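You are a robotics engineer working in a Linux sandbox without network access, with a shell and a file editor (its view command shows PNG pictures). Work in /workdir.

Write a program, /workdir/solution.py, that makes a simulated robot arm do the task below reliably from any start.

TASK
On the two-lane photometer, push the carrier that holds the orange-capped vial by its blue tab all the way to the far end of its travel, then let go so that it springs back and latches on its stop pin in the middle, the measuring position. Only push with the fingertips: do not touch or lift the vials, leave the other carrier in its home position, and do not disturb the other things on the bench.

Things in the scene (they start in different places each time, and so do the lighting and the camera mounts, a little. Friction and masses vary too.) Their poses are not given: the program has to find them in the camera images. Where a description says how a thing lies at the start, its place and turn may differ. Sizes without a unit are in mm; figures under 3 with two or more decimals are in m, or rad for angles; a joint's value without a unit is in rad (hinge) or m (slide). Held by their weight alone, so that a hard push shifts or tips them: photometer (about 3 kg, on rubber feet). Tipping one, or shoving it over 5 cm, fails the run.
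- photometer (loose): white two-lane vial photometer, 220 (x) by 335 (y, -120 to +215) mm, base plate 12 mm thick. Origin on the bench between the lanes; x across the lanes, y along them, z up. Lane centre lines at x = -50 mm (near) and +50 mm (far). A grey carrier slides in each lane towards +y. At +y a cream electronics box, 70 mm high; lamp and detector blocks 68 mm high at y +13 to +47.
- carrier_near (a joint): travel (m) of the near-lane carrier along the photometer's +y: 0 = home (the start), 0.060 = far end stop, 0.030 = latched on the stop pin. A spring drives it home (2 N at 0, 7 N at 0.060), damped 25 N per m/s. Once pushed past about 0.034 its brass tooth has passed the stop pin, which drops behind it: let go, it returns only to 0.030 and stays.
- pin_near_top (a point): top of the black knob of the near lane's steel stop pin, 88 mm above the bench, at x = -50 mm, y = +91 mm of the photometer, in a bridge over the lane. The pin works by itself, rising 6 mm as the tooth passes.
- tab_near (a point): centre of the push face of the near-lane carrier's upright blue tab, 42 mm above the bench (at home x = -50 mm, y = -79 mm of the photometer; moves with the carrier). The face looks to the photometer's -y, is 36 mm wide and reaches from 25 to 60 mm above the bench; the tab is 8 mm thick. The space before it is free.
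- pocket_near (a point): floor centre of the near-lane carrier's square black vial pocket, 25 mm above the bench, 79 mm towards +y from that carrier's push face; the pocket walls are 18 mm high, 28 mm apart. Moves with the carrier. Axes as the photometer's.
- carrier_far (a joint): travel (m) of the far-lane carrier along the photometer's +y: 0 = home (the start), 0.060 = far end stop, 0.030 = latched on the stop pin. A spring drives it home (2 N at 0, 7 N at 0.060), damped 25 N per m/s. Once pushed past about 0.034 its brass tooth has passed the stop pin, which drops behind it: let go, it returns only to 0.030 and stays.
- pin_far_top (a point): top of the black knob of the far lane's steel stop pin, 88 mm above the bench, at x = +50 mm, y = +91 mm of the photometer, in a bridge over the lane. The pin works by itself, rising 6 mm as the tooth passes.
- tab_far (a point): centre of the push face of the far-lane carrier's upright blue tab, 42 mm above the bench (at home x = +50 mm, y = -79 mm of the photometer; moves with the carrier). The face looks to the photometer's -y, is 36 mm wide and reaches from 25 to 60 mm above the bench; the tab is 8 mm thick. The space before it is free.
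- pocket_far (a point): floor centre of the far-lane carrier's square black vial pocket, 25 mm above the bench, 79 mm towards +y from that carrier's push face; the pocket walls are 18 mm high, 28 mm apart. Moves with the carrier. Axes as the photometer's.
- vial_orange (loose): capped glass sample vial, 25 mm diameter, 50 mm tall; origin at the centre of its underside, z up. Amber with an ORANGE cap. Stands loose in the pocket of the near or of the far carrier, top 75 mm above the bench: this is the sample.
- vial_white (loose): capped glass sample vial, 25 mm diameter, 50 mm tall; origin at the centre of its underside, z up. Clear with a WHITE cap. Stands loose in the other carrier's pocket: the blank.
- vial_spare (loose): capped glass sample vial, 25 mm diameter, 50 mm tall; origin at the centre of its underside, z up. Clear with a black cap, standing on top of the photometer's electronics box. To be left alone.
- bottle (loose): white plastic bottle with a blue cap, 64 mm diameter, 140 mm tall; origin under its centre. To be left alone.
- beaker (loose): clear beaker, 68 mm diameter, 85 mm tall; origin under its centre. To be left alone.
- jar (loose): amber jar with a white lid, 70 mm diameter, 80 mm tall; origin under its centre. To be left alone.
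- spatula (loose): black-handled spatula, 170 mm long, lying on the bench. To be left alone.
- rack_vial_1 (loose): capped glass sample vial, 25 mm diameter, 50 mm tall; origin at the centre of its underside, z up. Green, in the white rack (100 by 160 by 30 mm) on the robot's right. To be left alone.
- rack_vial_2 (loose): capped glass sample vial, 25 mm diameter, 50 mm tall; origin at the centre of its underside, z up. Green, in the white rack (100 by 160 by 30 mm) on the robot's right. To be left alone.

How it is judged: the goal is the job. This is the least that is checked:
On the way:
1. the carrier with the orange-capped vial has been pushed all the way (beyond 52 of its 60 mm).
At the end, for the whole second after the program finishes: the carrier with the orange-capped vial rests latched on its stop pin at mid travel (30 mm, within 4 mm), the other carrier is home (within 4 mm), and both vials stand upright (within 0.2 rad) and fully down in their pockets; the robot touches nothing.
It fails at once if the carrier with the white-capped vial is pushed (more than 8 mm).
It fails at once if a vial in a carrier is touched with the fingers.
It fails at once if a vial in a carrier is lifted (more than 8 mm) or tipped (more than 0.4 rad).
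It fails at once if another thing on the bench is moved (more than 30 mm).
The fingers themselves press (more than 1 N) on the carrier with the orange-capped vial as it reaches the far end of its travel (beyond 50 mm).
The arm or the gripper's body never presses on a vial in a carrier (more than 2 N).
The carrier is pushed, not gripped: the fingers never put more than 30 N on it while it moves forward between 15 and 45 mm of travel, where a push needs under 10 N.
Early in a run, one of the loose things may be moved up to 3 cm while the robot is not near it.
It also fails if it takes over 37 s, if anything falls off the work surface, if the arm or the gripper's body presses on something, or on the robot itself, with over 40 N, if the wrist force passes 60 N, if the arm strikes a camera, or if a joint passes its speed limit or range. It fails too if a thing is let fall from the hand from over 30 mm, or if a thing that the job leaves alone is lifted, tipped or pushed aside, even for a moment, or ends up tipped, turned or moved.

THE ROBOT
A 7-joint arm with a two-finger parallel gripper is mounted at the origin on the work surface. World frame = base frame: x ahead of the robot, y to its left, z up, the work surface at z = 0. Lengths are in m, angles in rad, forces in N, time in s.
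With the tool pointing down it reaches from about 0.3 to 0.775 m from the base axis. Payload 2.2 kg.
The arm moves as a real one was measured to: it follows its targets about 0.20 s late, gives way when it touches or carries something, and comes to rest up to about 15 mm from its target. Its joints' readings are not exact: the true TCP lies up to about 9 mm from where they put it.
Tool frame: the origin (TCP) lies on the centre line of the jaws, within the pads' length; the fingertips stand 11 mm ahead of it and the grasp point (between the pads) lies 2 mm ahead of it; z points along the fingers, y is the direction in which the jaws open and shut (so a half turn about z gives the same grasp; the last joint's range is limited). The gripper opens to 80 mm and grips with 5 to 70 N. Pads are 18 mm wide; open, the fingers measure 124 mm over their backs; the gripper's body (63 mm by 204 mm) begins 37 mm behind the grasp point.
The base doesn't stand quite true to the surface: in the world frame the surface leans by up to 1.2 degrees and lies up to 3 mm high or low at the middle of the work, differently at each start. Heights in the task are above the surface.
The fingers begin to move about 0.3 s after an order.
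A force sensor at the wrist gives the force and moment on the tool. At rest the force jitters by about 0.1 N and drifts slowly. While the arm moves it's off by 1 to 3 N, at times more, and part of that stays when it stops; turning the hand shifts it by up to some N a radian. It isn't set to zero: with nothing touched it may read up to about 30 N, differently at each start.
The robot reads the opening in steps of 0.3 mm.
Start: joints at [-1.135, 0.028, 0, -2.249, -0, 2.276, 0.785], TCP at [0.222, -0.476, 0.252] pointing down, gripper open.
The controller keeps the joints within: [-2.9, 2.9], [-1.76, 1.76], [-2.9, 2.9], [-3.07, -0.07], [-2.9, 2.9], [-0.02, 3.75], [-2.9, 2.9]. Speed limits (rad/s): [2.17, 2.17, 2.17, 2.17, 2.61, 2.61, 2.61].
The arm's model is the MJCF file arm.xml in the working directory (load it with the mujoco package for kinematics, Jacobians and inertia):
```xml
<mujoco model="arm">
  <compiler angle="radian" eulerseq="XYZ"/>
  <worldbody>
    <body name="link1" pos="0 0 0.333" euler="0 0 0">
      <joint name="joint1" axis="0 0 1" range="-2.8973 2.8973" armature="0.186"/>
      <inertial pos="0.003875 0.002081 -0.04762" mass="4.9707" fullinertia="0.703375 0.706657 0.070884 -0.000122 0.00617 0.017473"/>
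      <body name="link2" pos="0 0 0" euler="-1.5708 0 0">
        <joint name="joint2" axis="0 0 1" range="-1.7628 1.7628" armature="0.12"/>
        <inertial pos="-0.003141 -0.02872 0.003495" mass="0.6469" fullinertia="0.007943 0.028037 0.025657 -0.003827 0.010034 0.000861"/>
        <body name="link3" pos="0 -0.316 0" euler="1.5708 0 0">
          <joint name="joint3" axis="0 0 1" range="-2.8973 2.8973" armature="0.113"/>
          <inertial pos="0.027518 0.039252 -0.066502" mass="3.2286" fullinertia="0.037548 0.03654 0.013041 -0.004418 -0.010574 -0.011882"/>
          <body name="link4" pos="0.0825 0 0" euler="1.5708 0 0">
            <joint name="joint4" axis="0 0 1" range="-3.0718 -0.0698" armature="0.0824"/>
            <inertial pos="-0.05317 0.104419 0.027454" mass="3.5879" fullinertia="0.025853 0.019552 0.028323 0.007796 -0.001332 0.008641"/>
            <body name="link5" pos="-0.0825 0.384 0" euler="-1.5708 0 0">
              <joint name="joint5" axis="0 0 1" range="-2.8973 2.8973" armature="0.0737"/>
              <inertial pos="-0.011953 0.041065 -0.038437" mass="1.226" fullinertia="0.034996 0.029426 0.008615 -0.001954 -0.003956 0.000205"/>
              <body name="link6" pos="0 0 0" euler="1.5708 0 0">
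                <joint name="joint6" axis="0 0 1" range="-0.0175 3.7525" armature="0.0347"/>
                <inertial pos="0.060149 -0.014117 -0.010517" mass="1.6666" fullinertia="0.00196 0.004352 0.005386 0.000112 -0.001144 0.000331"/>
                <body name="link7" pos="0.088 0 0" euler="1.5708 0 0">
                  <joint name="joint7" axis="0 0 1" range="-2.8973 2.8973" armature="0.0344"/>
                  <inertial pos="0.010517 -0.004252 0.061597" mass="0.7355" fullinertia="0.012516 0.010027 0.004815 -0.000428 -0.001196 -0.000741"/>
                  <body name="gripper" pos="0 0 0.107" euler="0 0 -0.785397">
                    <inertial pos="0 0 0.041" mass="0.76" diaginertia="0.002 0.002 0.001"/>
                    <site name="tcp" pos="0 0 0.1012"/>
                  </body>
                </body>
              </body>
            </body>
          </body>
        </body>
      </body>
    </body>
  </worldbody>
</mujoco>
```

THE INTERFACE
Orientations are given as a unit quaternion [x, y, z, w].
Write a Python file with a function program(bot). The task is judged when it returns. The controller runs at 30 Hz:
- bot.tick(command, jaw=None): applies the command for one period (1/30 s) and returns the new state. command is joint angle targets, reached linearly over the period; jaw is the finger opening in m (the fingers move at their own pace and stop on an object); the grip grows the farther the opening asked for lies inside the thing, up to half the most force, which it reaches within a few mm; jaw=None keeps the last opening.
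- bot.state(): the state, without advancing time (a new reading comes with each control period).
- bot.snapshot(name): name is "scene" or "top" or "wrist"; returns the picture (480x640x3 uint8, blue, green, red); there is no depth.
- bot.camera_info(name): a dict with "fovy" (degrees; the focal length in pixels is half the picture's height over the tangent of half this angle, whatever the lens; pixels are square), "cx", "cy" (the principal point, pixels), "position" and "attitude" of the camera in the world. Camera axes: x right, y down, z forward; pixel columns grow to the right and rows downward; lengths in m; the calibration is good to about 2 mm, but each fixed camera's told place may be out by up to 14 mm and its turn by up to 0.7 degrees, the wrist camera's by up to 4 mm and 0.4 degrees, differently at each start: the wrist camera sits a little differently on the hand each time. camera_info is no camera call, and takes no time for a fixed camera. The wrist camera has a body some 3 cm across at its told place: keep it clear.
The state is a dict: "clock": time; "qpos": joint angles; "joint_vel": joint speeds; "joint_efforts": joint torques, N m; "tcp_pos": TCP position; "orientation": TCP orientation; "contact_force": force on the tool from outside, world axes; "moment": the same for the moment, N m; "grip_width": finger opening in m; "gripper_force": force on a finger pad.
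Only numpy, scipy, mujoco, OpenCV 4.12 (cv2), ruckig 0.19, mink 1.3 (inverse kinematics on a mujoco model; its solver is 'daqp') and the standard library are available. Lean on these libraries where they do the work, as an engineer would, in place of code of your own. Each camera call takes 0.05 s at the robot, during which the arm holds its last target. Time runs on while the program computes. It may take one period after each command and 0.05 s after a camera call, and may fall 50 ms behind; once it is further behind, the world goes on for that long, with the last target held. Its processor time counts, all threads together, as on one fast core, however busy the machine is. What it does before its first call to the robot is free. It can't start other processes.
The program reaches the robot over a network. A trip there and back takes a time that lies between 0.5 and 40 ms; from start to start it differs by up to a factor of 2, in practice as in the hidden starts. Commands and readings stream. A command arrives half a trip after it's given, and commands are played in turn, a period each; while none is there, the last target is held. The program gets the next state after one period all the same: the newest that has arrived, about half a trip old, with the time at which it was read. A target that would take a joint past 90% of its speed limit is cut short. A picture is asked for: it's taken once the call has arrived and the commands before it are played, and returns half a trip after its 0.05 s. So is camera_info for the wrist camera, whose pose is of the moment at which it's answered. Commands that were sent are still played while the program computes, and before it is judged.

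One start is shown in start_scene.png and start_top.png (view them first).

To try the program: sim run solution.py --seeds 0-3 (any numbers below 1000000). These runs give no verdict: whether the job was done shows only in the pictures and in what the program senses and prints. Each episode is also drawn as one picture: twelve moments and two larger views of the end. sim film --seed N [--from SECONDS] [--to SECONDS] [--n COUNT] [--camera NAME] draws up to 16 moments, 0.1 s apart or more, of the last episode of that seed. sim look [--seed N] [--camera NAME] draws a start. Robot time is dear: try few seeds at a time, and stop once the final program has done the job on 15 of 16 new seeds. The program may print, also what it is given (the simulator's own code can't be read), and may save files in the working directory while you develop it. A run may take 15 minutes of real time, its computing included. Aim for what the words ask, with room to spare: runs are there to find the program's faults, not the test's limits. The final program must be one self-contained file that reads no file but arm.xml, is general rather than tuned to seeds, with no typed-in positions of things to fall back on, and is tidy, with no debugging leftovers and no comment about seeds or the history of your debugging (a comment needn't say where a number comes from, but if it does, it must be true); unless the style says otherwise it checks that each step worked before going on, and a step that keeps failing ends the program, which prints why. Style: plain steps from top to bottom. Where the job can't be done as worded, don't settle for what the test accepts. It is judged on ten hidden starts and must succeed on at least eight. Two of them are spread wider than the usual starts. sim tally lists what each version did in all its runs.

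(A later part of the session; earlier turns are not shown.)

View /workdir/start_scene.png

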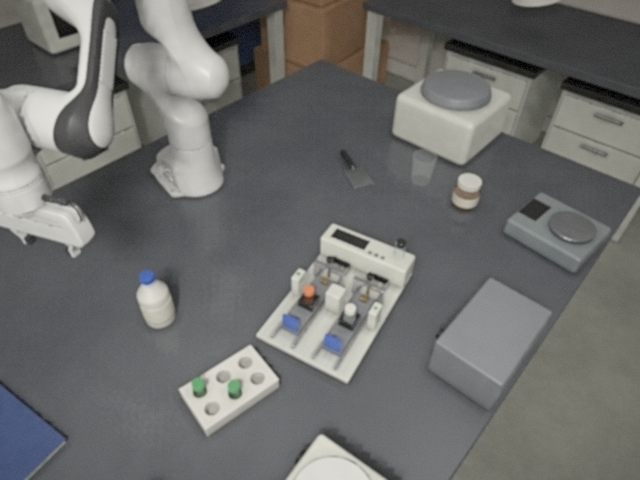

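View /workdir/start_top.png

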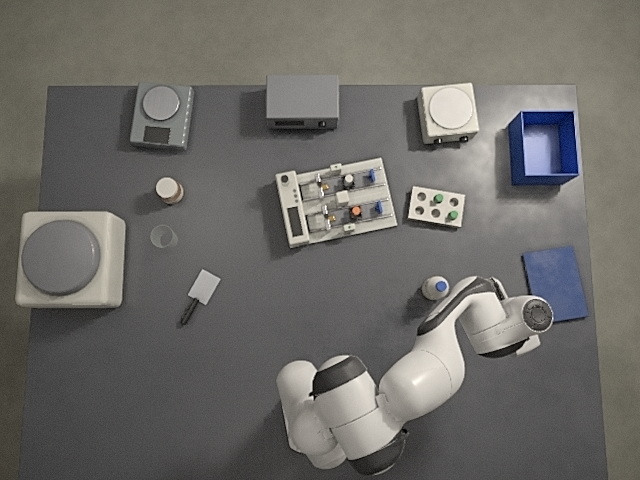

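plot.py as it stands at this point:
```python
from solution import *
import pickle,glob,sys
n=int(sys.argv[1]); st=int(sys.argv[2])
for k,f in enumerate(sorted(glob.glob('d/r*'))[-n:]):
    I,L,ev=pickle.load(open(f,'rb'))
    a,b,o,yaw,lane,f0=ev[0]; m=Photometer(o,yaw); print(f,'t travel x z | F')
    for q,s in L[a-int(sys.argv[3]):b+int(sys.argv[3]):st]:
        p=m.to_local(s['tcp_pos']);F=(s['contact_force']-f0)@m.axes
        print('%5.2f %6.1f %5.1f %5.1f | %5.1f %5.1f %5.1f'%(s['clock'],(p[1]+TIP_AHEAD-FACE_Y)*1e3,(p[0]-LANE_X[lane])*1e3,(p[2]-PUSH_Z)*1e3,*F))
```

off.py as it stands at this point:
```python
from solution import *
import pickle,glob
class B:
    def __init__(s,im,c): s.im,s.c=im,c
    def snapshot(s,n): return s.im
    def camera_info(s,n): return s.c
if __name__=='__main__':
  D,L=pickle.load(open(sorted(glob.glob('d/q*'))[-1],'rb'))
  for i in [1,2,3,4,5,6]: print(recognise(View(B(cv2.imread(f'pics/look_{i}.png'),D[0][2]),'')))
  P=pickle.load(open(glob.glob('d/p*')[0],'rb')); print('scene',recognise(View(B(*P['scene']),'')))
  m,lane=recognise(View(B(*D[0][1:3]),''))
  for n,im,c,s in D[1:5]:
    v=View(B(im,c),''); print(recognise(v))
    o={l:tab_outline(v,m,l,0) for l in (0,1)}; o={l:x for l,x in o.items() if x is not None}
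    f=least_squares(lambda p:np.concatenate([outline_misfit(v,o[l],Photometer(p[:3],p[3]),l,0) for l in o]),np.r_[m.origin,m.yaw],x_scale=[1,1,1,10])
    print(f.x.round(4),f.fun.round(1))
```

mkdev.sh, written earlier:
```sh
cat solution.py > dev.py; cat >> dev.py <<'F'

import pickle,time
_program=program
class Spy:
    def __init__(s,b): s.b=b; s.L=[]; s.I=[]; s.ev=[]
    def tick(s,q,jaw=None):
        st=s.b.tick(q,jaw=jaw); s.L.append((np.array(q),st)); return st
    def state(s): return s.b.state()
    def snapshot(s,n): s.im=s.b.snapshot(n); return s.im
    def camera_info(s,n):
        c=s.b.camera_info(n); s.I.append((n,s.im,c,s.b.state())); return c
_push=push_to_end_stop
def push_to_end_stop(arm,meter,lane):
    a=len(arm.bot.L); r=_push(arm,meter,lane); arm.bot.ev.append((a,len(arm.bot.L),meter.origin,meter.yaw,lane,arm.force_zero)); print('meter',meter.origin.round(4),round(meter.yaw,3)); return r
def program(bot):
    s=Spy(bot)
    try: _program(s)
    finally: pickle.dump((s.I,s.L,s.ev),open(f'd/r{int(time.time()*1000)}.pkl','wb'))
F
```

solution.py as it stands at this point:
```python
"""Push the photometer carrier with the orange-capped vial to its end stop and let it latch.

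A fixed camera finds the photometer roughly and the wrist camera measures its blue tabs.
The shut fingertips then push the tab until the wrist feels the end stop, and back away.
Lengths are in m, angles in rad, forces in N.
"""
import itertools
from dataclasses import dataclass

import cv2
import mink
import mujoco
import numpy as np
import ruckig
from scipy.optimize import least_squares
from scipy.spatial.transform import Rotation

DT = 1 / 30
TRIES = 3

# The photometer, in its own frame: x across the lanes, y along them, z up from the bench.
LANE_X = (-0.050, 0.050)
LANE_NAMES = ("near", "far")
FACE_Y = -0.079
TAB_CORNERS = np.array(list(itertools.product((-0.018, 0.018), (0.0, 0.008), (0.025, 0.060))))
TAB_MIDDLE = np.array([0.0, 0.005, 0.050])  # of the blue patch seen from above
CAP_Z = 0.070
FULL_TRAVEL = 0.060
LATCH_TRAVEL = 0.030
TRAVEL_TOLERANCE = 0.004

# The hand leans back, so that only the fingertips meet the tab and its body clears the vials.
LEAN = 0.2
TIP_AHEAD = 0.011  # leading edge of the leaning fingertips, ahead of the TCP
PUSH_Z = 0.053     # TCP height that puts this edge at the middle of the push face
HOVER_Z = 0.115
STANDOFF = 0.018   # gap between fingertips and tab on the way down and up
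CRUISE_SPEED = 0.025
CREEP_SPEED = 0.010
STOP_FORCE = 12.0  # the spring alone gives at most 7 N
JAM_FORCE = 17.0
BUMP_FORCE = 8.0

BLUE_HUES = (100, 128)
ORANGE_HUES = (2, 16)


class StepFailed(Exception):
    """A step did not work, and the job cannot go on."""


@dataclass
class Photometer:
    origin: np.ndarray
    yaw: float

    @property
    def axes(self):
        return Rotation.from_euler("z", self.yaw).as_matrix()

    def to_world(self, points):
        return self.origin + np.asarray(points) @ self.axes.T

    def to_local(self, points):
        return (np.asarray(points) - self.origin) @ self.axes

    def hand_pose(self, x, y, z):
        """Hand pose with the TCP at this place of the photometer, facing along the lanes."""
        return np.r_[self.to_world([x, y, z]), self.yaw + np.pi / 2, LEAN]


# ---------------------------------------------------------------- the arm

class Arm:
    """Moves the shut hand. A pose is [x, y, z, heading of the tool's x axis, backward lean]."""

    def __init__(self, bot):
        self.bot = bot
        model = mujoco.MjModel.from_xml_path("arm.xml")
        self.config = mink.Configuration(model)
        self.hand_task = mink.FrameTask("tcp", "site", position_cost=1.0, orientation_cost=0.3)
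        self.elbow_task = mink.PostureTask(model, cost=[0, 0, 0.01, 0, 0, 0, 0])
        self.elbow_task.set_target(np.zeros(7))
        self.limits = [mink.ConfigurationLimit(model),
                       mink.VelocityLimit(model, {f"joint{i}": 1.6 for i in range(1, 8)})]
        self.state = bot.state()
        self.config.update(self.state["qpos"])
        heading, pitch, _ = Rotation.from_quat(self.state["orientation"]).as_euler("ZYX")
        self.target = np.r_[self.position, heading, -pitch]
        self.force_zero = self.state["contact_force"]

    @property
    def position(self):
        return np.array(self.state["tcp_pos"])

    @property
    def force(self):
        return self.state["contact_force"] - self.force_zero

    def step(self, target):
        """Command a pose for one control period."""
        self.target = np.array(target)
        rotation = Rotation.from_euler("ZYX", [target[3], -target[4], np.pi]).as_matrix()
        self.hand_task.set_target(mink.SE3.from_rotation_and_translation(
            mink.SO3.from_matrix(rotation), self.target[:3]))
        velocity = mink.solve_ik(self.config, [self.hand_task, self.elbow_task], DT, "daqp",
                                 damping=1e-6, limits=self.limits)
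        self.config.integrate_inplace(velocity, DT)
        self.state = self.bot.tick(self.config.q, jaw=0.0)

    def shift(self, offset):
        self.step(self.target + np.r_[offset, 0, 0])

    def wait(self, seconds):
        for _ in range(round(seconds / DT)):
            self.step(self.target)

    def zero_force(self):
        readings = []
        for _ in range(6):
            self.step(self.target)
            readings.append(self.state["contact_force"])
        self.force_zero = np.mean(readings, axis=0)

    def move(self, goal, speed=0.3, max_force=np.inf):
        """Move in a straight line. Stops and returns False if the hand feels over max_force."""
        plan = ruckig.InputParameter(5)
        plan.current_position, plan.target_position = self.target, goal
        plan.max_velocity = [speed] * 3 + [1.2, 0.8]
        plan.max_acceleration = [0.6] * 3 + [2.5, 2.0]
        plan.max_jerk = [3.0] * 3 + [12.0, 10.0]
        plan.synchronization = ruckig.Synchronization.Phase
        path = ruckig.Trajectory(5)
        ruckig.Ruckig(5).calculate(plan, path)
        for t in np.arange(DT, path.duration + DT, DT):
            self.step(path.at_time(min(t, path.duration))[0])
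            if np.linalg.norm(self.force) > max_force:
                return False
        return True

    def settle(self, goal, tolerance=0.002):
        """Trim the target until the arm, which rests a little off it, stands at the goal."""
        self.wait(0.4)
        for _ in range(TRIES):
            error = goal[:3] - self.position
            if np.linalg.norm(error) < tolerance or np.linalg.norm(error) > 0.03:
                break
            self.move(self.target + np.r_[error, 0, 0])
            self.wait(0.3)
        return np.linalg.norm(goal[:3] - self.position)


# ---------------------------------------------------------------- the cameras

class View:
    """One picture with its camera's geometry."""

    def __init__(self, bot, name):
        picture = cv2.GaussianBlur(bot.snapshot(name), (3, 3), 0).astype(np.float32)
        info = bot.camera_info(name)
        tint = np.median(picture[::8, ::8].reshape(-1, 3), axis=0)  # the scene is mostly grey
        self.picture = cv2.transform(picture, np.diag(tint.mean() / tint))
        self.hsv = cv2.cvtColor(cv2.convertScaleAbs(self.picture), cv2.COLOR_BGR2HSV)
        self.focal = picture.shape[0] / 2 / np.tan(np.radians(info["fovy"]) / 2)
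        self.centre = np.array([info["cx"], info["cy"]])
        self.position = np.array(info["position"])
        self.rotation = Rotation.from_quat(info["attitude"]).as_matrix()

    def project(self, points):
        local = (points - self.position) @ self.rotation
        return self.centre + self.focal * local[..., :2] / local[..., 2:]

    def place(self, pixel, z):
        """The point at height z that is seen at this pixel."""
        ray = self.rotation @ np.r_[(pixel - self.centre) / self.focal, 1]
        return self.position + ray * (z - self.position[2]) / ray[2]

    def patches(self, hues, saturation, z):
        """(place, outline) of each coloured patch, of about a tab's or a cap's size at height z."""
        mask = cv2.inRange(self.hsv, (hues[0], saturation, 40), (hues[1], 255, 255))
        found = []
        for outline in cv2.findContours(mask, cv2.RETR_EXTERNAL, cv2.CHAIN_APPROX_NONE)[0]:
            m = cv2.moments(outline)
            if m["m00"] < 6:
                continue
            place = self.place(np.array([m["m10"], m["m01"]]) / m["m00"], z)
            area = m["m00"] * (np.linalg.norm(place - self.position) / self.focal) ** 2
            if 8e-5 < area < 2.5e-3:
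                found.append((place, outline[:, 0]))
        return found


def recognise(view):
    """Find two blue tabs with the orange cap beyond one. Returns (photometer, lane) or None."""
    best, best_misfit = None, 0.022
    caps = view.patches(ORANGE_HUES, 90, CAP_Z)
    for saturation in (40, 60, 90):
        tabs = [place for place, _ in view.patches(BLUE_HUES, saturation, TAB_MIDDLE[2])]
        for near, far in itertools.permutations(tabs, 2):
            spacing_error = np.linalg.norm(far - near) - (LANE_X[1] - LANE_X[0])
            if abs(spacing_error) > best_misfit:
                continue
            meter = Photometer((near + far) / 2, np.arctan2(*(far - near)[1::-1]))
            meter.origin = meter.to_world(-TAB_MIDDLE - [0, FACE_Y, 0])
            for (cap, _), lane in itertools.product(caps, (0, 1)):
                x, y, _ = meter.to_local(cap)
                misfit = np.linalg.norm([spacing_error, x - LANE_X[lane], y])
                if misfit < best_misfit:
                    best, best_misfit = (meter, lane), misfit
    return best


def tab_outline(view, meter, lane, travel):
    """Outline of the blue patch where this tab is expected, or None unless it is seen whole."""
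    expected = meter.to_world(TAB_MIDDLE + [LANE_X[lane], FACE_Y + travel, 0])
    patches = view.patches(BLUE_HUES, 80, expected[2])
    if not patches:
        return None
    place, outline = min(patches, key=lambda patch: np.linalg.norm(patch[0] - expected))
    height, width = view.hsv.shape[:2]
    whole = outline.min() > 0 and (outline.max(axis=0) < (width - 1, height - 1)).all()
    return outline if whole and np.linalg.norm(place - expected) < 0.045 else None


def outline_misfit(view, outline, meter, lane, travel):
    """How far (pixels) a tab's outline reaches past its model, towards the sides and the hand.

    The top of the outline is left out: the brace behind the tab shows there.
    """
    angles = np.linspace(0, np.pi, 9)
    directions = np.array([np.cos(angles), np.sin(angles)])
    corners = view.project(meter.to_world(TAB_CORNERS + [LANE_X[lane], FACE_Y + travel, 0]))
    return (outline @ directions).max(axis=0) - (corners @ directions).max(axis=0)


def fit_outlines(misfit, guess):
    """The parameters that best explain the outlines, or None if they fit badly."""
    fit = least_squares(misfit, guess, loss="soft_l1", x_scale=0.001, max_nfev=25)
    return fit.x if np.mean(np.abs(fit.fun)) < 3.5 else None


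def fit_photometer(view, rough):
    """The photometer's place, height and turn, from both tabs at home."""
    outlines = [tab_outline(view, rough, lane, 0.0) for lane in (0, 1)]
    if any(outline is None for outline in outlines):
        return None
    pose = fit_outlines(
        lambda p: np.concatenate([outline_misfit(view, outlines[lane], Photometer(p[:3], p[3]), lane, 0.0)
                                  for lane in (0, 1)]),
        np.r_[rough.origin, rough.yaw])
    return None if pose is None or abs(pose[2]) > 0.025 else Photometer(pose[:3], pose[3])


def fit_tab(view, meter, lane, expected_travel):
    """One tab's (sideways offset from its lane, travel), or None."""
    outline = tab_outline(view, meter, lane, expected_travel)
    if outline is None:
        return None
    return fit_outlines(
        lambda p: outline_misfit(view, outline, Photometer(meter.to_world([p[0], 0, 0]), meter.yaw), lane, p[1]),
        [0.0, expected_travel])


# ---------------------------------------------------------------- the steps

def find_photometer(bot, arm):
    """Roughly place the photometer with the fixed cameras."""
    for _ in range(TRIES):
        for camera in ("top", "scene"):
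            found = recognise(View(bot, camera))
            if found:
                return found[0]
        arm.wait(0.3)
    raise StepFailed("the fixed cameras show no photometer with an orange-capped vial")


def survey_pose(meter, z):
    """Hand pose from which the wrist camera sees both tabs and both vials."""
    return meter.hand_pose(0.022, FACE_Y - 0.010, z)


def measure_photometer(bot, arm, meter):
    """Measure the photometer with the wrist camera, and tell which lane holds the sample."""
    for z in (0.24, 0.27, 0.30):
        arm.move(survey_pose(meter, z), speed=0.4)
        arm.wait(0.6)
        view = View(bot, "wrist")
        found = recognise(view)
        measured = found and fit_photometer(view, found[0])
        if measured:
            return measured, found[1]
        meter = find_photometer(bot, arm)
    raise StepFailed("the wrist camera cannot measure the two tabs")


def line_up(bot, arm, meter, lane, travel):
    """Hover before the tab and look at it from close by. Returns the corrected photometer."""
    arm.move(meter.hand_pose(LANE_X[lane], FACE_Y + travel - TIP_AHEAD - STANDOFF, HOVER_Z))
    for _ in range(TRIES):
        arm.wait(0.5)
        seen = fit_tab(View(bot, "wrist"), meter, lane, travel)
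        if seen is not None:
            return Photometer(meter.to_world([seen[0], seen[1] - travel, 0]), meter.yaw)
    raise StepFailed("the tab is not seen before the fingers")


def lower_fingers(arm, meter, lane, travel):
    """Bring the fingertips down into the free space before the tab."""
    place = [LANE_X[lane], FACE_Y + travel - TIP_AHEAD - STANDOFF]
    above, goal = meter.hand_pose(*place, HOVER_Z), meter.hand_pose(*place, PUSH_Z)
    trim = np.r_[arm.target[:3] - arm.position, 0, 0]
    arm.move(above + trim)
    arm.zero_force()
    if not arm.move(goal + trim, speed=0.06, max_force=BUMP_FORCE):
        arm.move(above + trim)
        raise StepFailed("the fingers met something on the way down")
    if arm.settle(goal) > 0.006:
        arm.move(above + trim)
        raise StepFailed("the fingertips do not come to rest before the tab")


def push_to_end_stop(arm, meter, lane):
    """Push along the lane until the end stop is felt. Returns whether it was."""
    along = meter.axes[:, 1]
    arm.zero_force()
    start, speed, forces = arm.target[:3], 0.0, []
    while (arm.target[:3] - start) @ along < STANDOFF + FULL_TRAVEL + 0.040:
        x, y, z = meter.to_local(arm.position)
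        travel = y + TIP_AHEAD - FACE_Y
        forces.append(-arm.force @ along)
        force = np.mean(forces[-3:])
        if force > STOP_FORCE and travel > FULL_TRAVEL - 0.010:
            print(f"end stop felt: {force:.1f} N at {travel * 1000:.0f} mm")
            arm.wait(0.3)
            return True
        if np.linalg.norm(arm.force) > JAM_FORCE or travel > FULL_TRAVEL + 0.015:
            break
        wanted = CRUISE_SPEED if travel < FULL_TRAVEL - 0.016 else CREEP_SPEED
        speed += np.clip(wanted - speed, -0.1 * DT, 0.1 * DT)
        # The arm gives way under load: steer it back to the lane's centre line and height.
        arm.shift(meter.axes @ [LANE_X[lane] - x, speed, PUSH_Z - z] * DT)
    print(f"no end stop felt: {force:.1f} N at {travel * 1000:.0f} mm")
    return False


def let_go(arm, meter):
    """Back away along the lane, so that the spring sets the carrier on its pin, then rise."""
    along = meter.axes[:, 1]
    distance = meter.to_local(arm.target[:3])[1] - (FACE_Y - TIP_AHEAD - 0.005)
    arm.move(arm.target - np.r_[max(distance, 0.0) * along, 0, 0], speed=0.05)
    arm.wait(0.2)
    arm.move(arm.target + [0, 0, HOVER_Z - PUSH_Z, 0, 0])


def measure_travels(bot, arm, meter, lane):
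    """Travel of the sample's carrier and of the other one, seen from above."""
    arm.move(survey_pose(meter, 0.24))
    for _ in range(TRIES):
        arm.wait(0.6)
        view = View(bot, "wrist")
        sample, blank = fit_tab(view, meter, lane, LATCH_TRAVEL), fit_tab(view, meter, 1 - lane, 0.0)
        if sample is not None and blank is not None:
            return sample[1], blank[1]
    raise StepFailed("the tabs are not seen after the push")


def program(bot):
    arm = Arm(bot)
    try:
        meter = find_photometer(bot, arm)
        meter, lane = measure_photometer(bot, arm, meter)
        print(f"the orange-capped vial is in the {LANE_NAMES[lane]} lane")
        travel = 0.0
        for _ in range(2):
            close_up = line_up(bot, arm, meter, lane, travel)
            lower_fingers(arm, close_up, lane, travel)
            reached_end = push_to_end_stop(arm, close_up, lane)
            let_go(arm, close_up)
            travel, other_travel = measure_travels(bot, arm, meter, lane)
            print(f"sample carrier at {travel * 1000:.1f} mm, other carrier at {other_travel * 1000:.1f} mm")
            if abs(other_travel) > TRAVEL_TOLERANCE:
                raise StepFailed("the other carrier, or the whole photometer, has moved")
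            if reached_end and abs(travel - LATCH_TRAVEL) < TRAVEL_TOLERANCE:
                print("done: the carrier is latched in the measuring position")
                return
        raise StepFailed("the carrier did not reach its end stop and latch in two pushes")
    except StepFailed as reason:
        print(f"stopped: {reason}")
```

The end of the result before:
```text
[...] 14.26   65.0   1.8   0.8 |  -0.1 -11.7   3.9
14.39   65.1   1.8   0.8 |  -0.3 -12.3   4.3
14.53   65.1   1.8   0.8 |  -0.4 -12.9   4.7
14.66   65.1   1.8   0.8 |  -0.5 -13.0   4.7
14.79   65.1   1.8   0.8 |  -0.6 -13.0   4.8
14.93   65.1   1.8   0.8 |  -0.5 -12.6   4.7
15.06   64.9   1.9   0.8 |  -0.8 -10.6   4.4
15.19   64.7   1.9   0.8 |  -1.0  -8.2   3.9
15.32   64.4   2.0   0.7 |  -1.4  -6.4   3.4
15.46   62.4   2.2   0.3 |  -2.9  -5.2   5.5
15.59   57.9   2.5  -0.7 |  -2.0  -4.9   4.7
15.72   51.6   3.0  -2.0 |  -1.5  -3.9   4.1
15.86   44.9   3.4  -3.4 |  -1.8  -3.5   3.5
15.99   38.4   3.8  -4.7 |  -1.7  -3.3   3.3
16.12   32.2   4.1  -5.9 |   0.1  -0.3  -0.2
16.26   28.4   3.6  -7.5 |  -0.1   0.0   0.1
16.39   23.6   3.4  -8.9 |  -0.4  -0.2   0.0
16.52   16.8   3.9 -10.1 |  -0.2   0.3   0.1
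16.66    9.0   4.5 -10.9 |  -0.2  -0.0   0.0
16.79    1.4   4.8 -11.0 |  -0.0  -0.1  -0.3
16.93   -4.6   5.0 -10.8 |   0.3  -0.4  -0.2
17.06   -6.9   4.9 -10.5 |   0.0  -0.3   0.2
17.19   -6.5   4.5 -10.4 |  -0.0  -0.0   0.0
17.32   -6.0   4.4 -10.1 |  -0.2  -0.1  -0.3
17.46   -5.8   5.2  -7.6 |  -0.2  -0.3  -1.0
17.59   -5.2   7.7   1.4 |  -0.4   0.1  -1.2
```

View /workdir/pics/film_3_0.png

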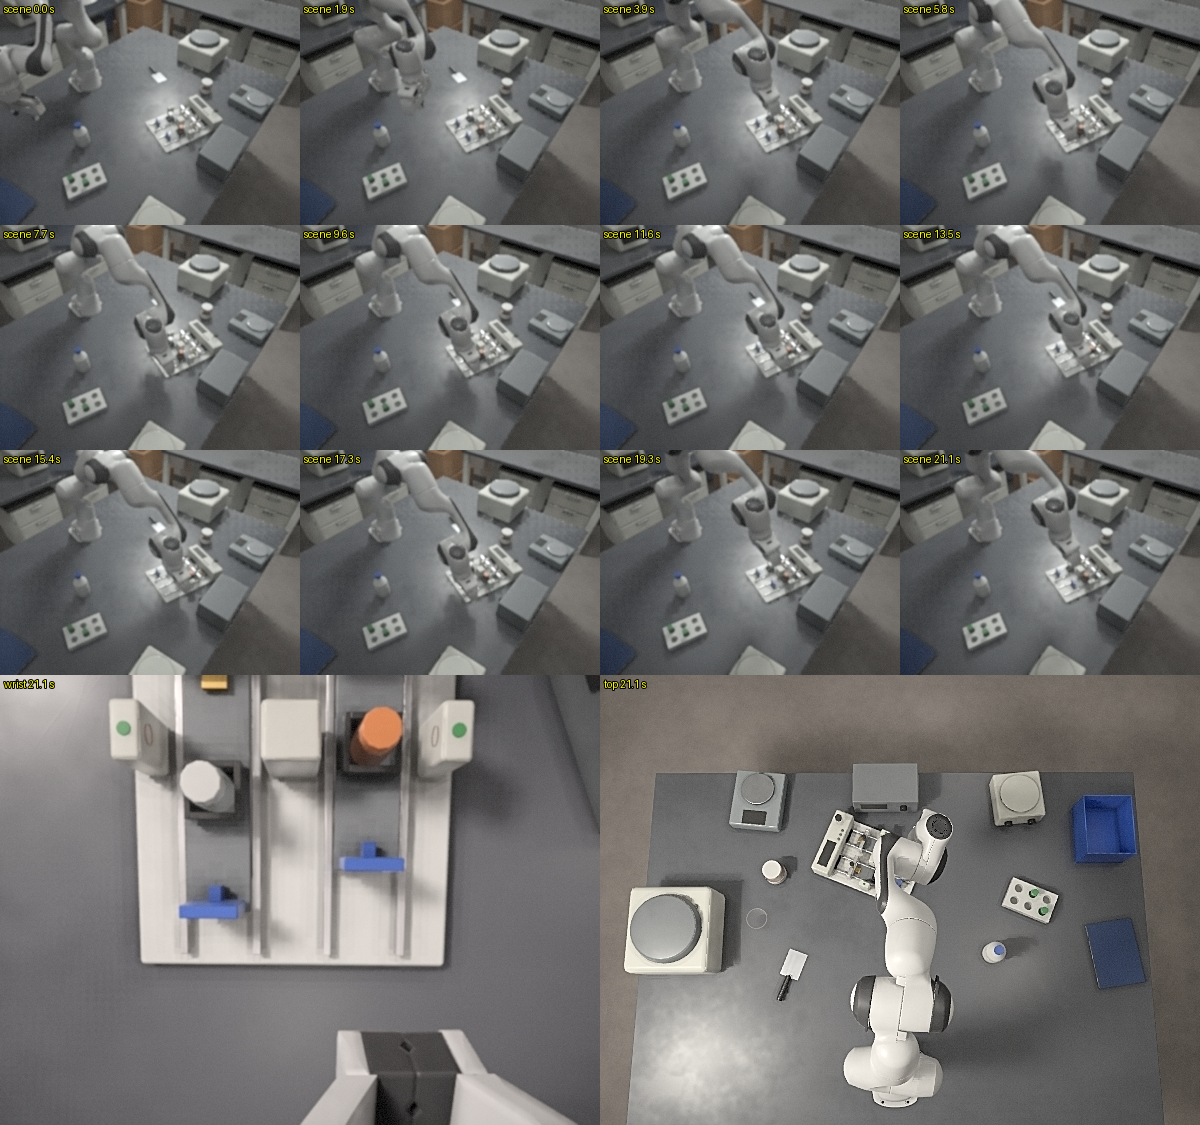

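```bash
cd /workdir; python - <<'E'
s=open('solution.py').read()
a=s.index('def push_to_end_stop'); b=s.index('def measure_travels')
s=s[:a]+'''def fingertip_travel(arm, meter):
    """The travel of a carrier whose tab rests against the fingertips."""
    return meter.to_local(arm.position)[1] + TIP_AHEAD - FACE_Y


def slide(arm, meter, lane, speed):
    """One period along the lane. The arm gives way, so steer it back to its line and height."""
    x, _, z = meter.to_local(arm.position)
    error = np.array([LANE_X[lane] - x, 0.0, PUSH_Z - z])
    error -= np.clip(error, -STEER_DEADBAND, STEER_DEADBAND)
    arm.shift(meter.axes @ (STEER_GAIN * error + [0, speed, 0]) * DT)


def push_to_end_stop(arm, meter, lane):
    """Push until the force has risen and the hand has stalled. Returns whether that happened."""
    arm.zero_force()
    speed, forces, travels = 0.0, deque(maxlen=4), deque(maxlen=12)
    for _ in range(round(PUSH_SECONDS / DT)):
        forces.append(-arm.force @ meter.axes[:, 1])
        travels.append(fingertip_travel(arm, meter))
        force, travel = np.mean(forces), travels[-1]
        stalled = travel - travels[0] < 0.0012
        if force > STOP_FORCE and stalled and travel > FULL_TRAVEL - 0.008:
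            print(f"end stop felt: {force:.1f} N at {travel * 1000:.0f} mm")
            return True
        if np.linalg.norm(arm.force) > JAM_FORCE or travel > FULL_TRAVEL + 0.018:
            break
        wanted = CRUISE_SPEED if travel < FULL_TRAVEL - 0.012 else CREEP_SPEED
        speed += np.clip(wanted - speed, -SLIDE_ACCELERATION * DT, SLIDE_ACCELERATION * DT)
        slide(arm, meter, lane, speed)
    print(f"no end stop felt: {force:.1f} N at {travel * 1000:.0f} mm")
    return False


def let_go(arm, meter, lane):
    """Back away along the lane, so that the spring sets the carrier on its pin, then rise."""
    speed = 0.0
    for _ in range(round(PUSH_SECONDS / DT)):
        travel = fingertip_travel(arm, meter)
        unloaded = -arm.force @ meter.axes[:, 1] < 1.5
        if travel < -0.005 or (unloaded and travel < LATCH_TRAVEL - 0.010):
            break
        speed = min(speed + SLIDE_ACCELERATION * DT, RELEASE_SPEED)
        slide(arm, meter, lane, -speed)
    arm.move(arm.target + [0, 0, HOVER_Z - PUSH_Z, 0, 0])


'''+s[b:]
s=s.replace("let_go(arm, close_up)","let_go(arm, close_up, lane)")
s=s.replace("import itertools\n","import itertools\nfrom collections import deque\n")
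s=s.replace('''CREEP_SPEED = 0.010
STOP_FORCE = 12.0  # the spring alone gives at most 7 N
JAM_FORCE = 17.0
''','''CREEP_SPEED = 0.013
RELEASE_SPEED = 0.030
SLIDE_ACCELERATION = 0.1
STEER_GAIN = 2.0
STEER_DEADBAND = 0.0015
PUSH_SECONDS = 9.0
STOP_FORCE = 11.0  # the spring alone gives at most 7 N
JAM_FORCE = 18.0
''')
open('solution.py','w').write(s)
E
sh mkdev.sh; sim run dev.py --seeds 4-5; python plot.py 2 6 100
```

```bash
cd /workdir; mkdir -p L; for s in $(seq 100 147); do p=$(sim look --seed $s --camera top | awk '{print $2}'); mv $p L/top$s.png; done;  for s in $(seq 100 115); do p=$(sim look --seed $s --camera scene | awk '{print $2}'); mv $p L/scene$s.png; done
cat > off2.py <<'E'
from off import *
P=pickle.load(open(glob.glob('d/p*')[0],'rb'))
for n in ('top','scene'):
  for f in sorted(glob.glob(f'L/{n}*')):
    r=recognise(View(B(cv2.imread(f),P[n][1]),''))
    print(f,r and (r[0].origin[:2].round(3),round(r[0].yaw,2),r[1]))
I=[cv2.imread(f)[110:350,160:480] for f in sorted(glob.glob('L/top*'))]
cv2.imwrite('m.png',np.vstack([np.hstack(I[i:i+6]) for i in range(0,48,6)]))
E
python off2.py
```

View /workdir/m.png

```text
seed 4: ran (19.87 s)
  peaks (forces smoothed over 0.04 s; joint_speed as a share of its limit): {'wrist_N': 12.22, 'joint_speed': 0.31}
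  printed:
    the orange-capped vial is in the far lane
    end stop felt: 11.2 N at 61 mm
    meter [ 0.5385  0.1212 -0.0012] -0.294
    sample carrier at 28.1 mm, other carrier at -1.1 mm
    done: the carrier is latched in the measuring position
seed 5: ran (20.1 s)
  peaks (forces smoothed over 0.04 s; joint_speed as a share of its limit): {'wrist_N': 12.81, 'joint_speed': 0.31}
  printed:
    the orange-capped vial is in the near lane
    end stop felt: 11.2 N at 60 mm
    meter [ 0.5423  0.1694 -0.0007] -0.146
    sample carrier at 29.6 mm, other carrier at -0.6 mm
    done: the carrier is latched in the measuring position
seed 4 drawn, picture: /workdir/pics/film_5_4.png
seed 5 drawn, picture: /workdir/pics/film_5_5.png
2 run
d/r1799218532335.pkl t travel x z | F
 4.67  -18.9  -6.7  60.1 |   0.4  -0.0  -0.7
 4.88  -18.0  -3.2  59.1 |   0.3   0.1   0.3
 5.08  -17.7  -2.1  60.0 |  -0.1   0.0   0.0
 5.38  -17.7  -2.1  60.0 |  -0.2  -0.1   0.1
 5.58  -17.4  -0.9  60.9 |  -0.0   0.1   0.2
 5.78  -17.0   0.1  61.8 |  -0.2  -0.1   0.0
 5.98  -17.0   0.2  61.8 |  -0.2  -0.1   0.1
 6.18  -17.3  -0.8  58.2 |  -0.0  -0.2   0.5
 6.38  -18.8  -1.9  46.9 |   0.2  -0.4   0.2
 6.58  -20.5  -2.3  34.0 |  -0.4  -0.1   0.1
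 6.78  -21.7  -1.9  22.2 |  -0.1  -0.3  -0.2
 6.98  -22.0  -1.7  10.7 |   0.6  -0.1   0.1
 7.18  -21.7  -1.5   2.5 |   0.3  -0.2  -0.2
 7.38  -21.3  -0.5   1.6 |   0.1  -0.1   0.2
 7.58  -21.1   0.1   2.0 |  -0.1  -0.2  -0.0
 7.78  -20.4  -0.0   1.9 |   0.1  -0.3   0.0
 7.98  -18.2  -0.3   1.2 |  -0.1   0.2   0.1
 8.18  -17.8  -0.2   0.8 |   0.0   0.0  -0.1
 8.38  -17.8  -0.2   0.8 |   0.1   0.0  -0.0
 8.58  -17.5  -0.0   0.9 |  -0.1  -0.3  -0.0
 8.78  -14.4  -0.0   1.0 |   0.0  -0.2   0.3
 8.98   -9.2  -0.2   1.0 |   0.1  -0.1  -0.0
 9.18   -4.3  -0.2   0.9 |  -0.5  -0.1   0.4
 9.38   -0.2  -0.1   0.8 |  -0.4  -2.5   1.0
 9.58    1.0  -0.1   0.8 |  -0.3  -3.3   0.9
 9.78    4.6   0.1   0.8 |  -0.0  -3.7   0.7
 9.98    9.1   0.3   0.8 |  -0.0  -5.0   1.1
10.18   12.4   0.4   0.8 |  -0.4  -4.6   1.1
10.38   16.5   0.6   0.8 |  -0.2  -5.1   0.7
10.58   20.7   0.7   0.7 |  -0.1  -5.9   0.7
10.78   25.9   1.0   0.7 |  -0.1  -5.3   0.3
10.98   32.0   1.2   0.7 |   0.2  -5.3   1.0
11.18   35.8   1.3   0.7 |   0.0  -6.2   1.0
11.38   39.9   1.5   0.6 |  -0.5  -6.1   1.2
11.58   44.3   1.7   0.6 |   0.0  -6.7   0.8
11.78   48.8   1.9   0.6 |   0.3  -7.0   1.1
11.98   53.0   2.0   0.6 |   0.4  -7.2   1.4
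12.18   55.9   2.2   0.5 |   0.3  -7.1   1.3
12.38   58.1   2.2   0.5 |   0.5  -7.5   1.7
12.58   60.3   2.3   0.5 |   0.3  -9.2   1.5
12.78   60.4   2.3   0.5 |  -0.1  -9.5   2.4
12.98   60.5   2.3   0.5 |  -0.4 -10.7   2.9
13.18   60.6   2.3   0.6 |  -0.5 -11.9   3.3
13.38   60.5   2.3   0.6 |  -0.9 -11.4   3.6
13.58   60.4   2.4   0.6 |  -1.1  -9.8   3.3
13.78   60.3   2.4   0.6 |  -1.4  -7.9   2.9
13.98   60.0   2.5   0.5 |  -1.5  -6.3   3.1
14.18   58.1   2.6   0.0 |  -2.7  -6.0   5.5
14.38   54.0   2.9  -0.9 |  -2.4  -5.4   5.2
14.58   48.5   3.3  -2.1 |  -1.8  -5.1   4.7
14.78   43.0   3.4  -2.7 |  -1.5  -4.9   4.1
14.98   37.5   3.1  -2.7 |  -1.0  -4.2   3.6
15.18   32.0   2.8  -2.6 |  -0.8  -3.9   2.8
15.38   28.1   2.0  -3.1 |   0.1  -0.1   0.4
15.58   26.1   0.6  -4.6 |  -0.2  -0.1   0.2
15.78   20.5   0.9  -5.2 |  -0.2  -0.4   0.2
15.98   13.9   1.7  -4.0 |  -0.2  -0.6  -0.2
16.18   12.0   2.3  -1.2 |  -0.7  -0.2  -0.5
16.38   13.6   5.1  12.9 |  -0.5  -0.2  -0.7
d/r1799218532613.pkl t travel x z | F
 4.98  -22.9   2.9  59.5 |  -0.2  -0.0   0.2
 5.18  -22.9   3.1  59.6 |  -0.1   0.1   0.2
 5.50  -22.9   3.1  59.6 |  -0.1   0.1   0.2
 5.70  -22.2   2.9  59.6 |   0.2  -0.4   0.0
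 5.90  -18.6   2.0  59.7 |  -0.2  -0.0   0.2
 6.10  -17.6   1.7  59.7 |  -0.0   0.1   0.1
 6.30  -17.6   1.8  59.6 |  -0.0  -0.0  -0.1
 6.50  -17.7   0.3  55.7 |   0.4  -0.1   0.2
 6.70  -17.8  -1.4  44.5 |  -0.1   0.2   0.6
 6.90  -18.5  -3.8  31.5 |  -0.1  -0.0  -0.5
 7.10  -19.3  -6.1  19.5 |  -0.3  -0.3  -0.0
 7.30  -19.4  -6.8   8.6 |  -0.3  -0.2  -0.2
 7.50  -19.1  -6.2   2.7 |   0.2   0.0  -0.1
 7.70  -18.9  -5.2   2.5 |  -0.1  -0.2  -0.0
 7.90  -18.8  -4.9   2.7 |  -0.3  -0.0  -0.1
 8.10  -18.2  -3.1   2.7 |  -0.3   0.1   0.1
 8.30  -17.4  -0.6   1.4 |  -0.1   0.0   0.0
 8.50  -17.3  -0.1   0.6 |  -0.0   0.0   0.0
 8.70  -17.2  -0.0   0.6 |   0.1   0.0   0.1
 8.90  -17.1   0.1   0.6 |  -0.0  -0.2   0.1
 9.10  -14.6   0.3   0.8 |  -0.5  -0.2   0.1
 9.30   -9.6   0.2   0.8 |  -0.1  -0.2   0.3
 9.50   -4.8   0.1   0.8 |  -0.1  -0.5  -0.1
 9.70   -1.0   0.1   0.6 |  -0.2  -2.2   0.9
 9.90    0.1   0.1   0.7 |  -0.3  -2.8   0.6
10.10    3.8   0.2   0.8 |  -0.3  -3.3   0.8
10.30    8.2   0.4   0.9 |  -0.4  -4.4   0.8
10.50   11.3   0.4   0.9 |  -0.5  -4.6   1.1
10.70   15.3   0.5   1.0 |  -0.5  -5.1   1.3
10.90   19.4   0.6   1.1 |  -0.7  -5.9   1.7
11.10   24.3   0.8   1.2 |  -0.2  -4.9   1.1
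11.30   30.3   1.0   1.1 |  -0.5  -5.2   1.7
11.50   34.4   1.1   1.2 |  -0.6  -5.7   1.4
11.70   38.5   1.2   1.3 |  -0.4  -6.0   1.9
11.90   42.9   1.3   1.4 |  -0.3  -6.8   1.7
12.10   47.3   1.4   1.5 |  -0.2  -6.7   2.0
12.30   51.6   1.5   1.5 |  -0.7  -7.2   2.0
12.50   55.4   1.6   1.6 |  -0.4  -7.3   2.1
12.70   57.8   1.7   1.6 |  -0.5  -7.5   2.3
12.90   59.4   1.8   1.6 |  -1.2  -8.3   3.1
13.10   59.5   1.7   1.7 |  -1.3  -9.7   3.7
13.30   59.6   1.7   1.7 |  -1.4 -11.1   4.1
13.50   59.7   1.7   1.7 |  -1.6 -12.2   4.5
13.70   59.6   1.7   1.7 |  -1.8 -11.2   4.3
13.90   59.5   1.8   1.7 |  -2.1  -9.3   4.0
14.10   59.4   1.9   1.7 |  -2.4  -7.3   3.7
14.30   58.7   2.0   1.6 |  -2.9  -6.3   4.6
14.50   55.5   2.2   0.9 |  -3.0  -5.7   4.7
14.70   50.3   2.7  -0.1 |  -2.7  -5.2   4.3
14.90   44.8   3.1  -1.1 |  -2.4  -4.9   4.0
15.10   39.4   3.4  -2.1 |  -2.0  -4.0   3.6
15.30   34.1   3.7  -3.1 |  -1.7  -4.1   3.4
15.50   28.8   3.9  -4.0 |  -1.3  -3.6   3.0
15.70   27.1   3.2  -4.7 |  -0.1  -0.1  -0.3
15.90   23.3   2.5  -5.6 |  -0.5  -0.2  -0.1
16.10   16.7   2.7  -5.2 |  -0.1  -0.1   0.3
16.30   11.7   2.9  -3.5 |   0.1  -0.3  -0.0
16.50   11.8   4.4   2.9 |  -0.0  -0.1  -0.5
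16.70   13.2   7.4  23.6 |  -0.0  -0.2  -0.5
```

```text
L/top100.png (array([0.597, 0.055]), np.float64(-0.36), 0)
L/top101.png (array([ 0.619, -0.017]), np.float64(0.05), 1)
L/top102.png (array([0.547, 0.073]), np.float64(-0.15), 1)
L/top103.png (array([0.546, 0.079]), np.float64(0.29), 0)
L/top104.png (array([ 0.574, -0.045]), np.float64(-0.31), 0)
L/top105.png (array([0.58 , 0.086]), np.float64(-0.02), 1)
L/top106.png (array([ 0.625, -0.142]), np.float64(-0.01), 0)
L/top107.png (array([0.508, 0.008]), np.float64(0.19), 1)
L/top108.png (array([0.474, 0.119]), np.float64(-0.17), 1)
L/top109.png (array([ 0.658, -0.014]), np.float64(-0.16), 0)
L/top110.png (array([0.614, 0.096]), np.float64(-0.0), 0)
L/top111.png (array([0.484, 0.027]), np.float64(0.13), 0)
L/top112.png (array([0.596, 0.067]), np.float64(-0.41), 0)
L/top113.png (array([ 0.594, -0.174]), np.float64(0.08), 1)
L/top114.png (array([ 0.63 , -0.084]), np.float64(0.13), 0)
L/top115.png (array([0.661, 0.081]), np.float64(0.26), 1)
L/top116.png (array([0.592, 0.092]), np.float64(0.37), 1)
L/top117.png (array([ 0.505, -0.082]), np.float64(-0.11), 1)
L/top118.png (array([ 0.553, -0.025]), np.float64(-0.21), 1)
L/top119.png (array([0.558, 0.133]), np.float64(-0.29), 0)
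L/top120.png (array([ 0.593, -0.084]), np.float64(0.12), 0)
L/top121.png (array([ 0.494, -0.087]), np.float64(0.07), 1)
L/top122.png (array([0.642, 0.005]), np.float64(-0.23), 0)
L/top123.png (array([ 0.562, -0.077]), np.float64(-0.27), 1)
L/top124.png (array([0.637, 0.124]), np.float64(0.19), 0)
L/top125.png (array([0.62, 0.03]), np.float64(-0.24), 1)
L/top126.png (array([0.584, 0.06 ]), np.float64(0.37), 0)
L/top127.png (array([ 0.511, -0.007]), np.float64(0.31), 0)
L/top128.png (array([0.617, 0.055]), np.float64(-0.08), 0)
L/top129.png (array([ 0.588, -0.043]), np.float64(0.33), 1)
L/top130.png (array([ 0.455, -0.156]), np.float64(-0.09), 0)
L/top131.png (array([ 0.591, -0.072]), np.float64(-0.3), 0)
L/top132.png (array([ 0.484, -0.031]), np.float64(0.31), 0)
L/top133.png (array([ 0.562, -0.077]), np.float64(0.06), 1)
L/top134.png (array([ 0.536, -0.029]), np.float64(0.22), 0)
L/top135.png (array([0.625, 0.084]), np.float64(0.39), 0)
L/top136.png (array([ 0.552, -0.063]), np.float64(-0.1), 1)
L/top137.png (array([ 0.61 , -0.158]), np.float64(0.1), 0)
L/top138.png (array([0.551, 0.114]), np.float64(0.35), 1)
L/top139.png (array([ 0.53 , -0.072]), np.float64(-0.38), 1)
L/top140.png (array([0.582, 0.095]), np.float64(-0.23), 0)
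L/top141.png (array([0.594, 0.048]), np.float64(-0.27), 1)
L/top142.png (array([ 0.556, -0.162]), np.float64(0.36), 0)
L/top143.png (array([ 0.617, -0.042]), np.float64(0.13), 1)
L/top144.png (array([ 0.56 , -0.068]), np.float64(-0.32), 1)
L/top145.png (array([ 0.569, -0.096]), np.float64(-0.23), 1)
L/top146.png (array([ 0.568, -0.066]), np.float64(-0.14), 1)
L/top147.png (array([ 0.573, -0.07 ]), np.float64(0.04), 0)
L/scene100.png (array([0.604, 0.028]), np.float64(-0.36), 0)
L/scene101.png (array([ 0.604, -0.008]), np.float64(0.01), 1)
L/scene102.png (array([0.535, 0.045]), np.float64(-0.15), 1)
L/scene103.png (array([0.524, 0.061]), np.float64(0.29), 0)
L/scene104.png (array([ 0.533, -0.038]), np.float64(-0.31), 0)
L/scene105.png (array([0.568, 0.11 ]), np.float64(-0.0), 1)
L/scene106.png (array([ 0.605, -0.129]), np.float64(-0.02), 0)
L/scene107.png (array([0.47 , 0.002]), np.float64(0.21), 1)
L/scene108.png (array([0.48 , 0.147]), np.float64(-0.16), 1)
L/scene109.png (array([ 0.635, -0.005]), np.float64(-0.16), 0)
L/scene110.png (array([0.611, 0.123]), np.float64(0.03), 0)
L/scene111.png (array([0.478, 0.035]), np.float64(0.11), 0)
L/scene112.png (array([0.547, 0.098]), np.float64(-0.42), 0)
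L/scene113.png (array([ 0.599, -0.16 ]), np.float64(0.01), 1)
L/scene114.png (array([ 0.602, -0.073]), np.float64(0.18), 0)
L/scene115.png (array([0.642, 0.078]), np.float64(0.27), 1)
```

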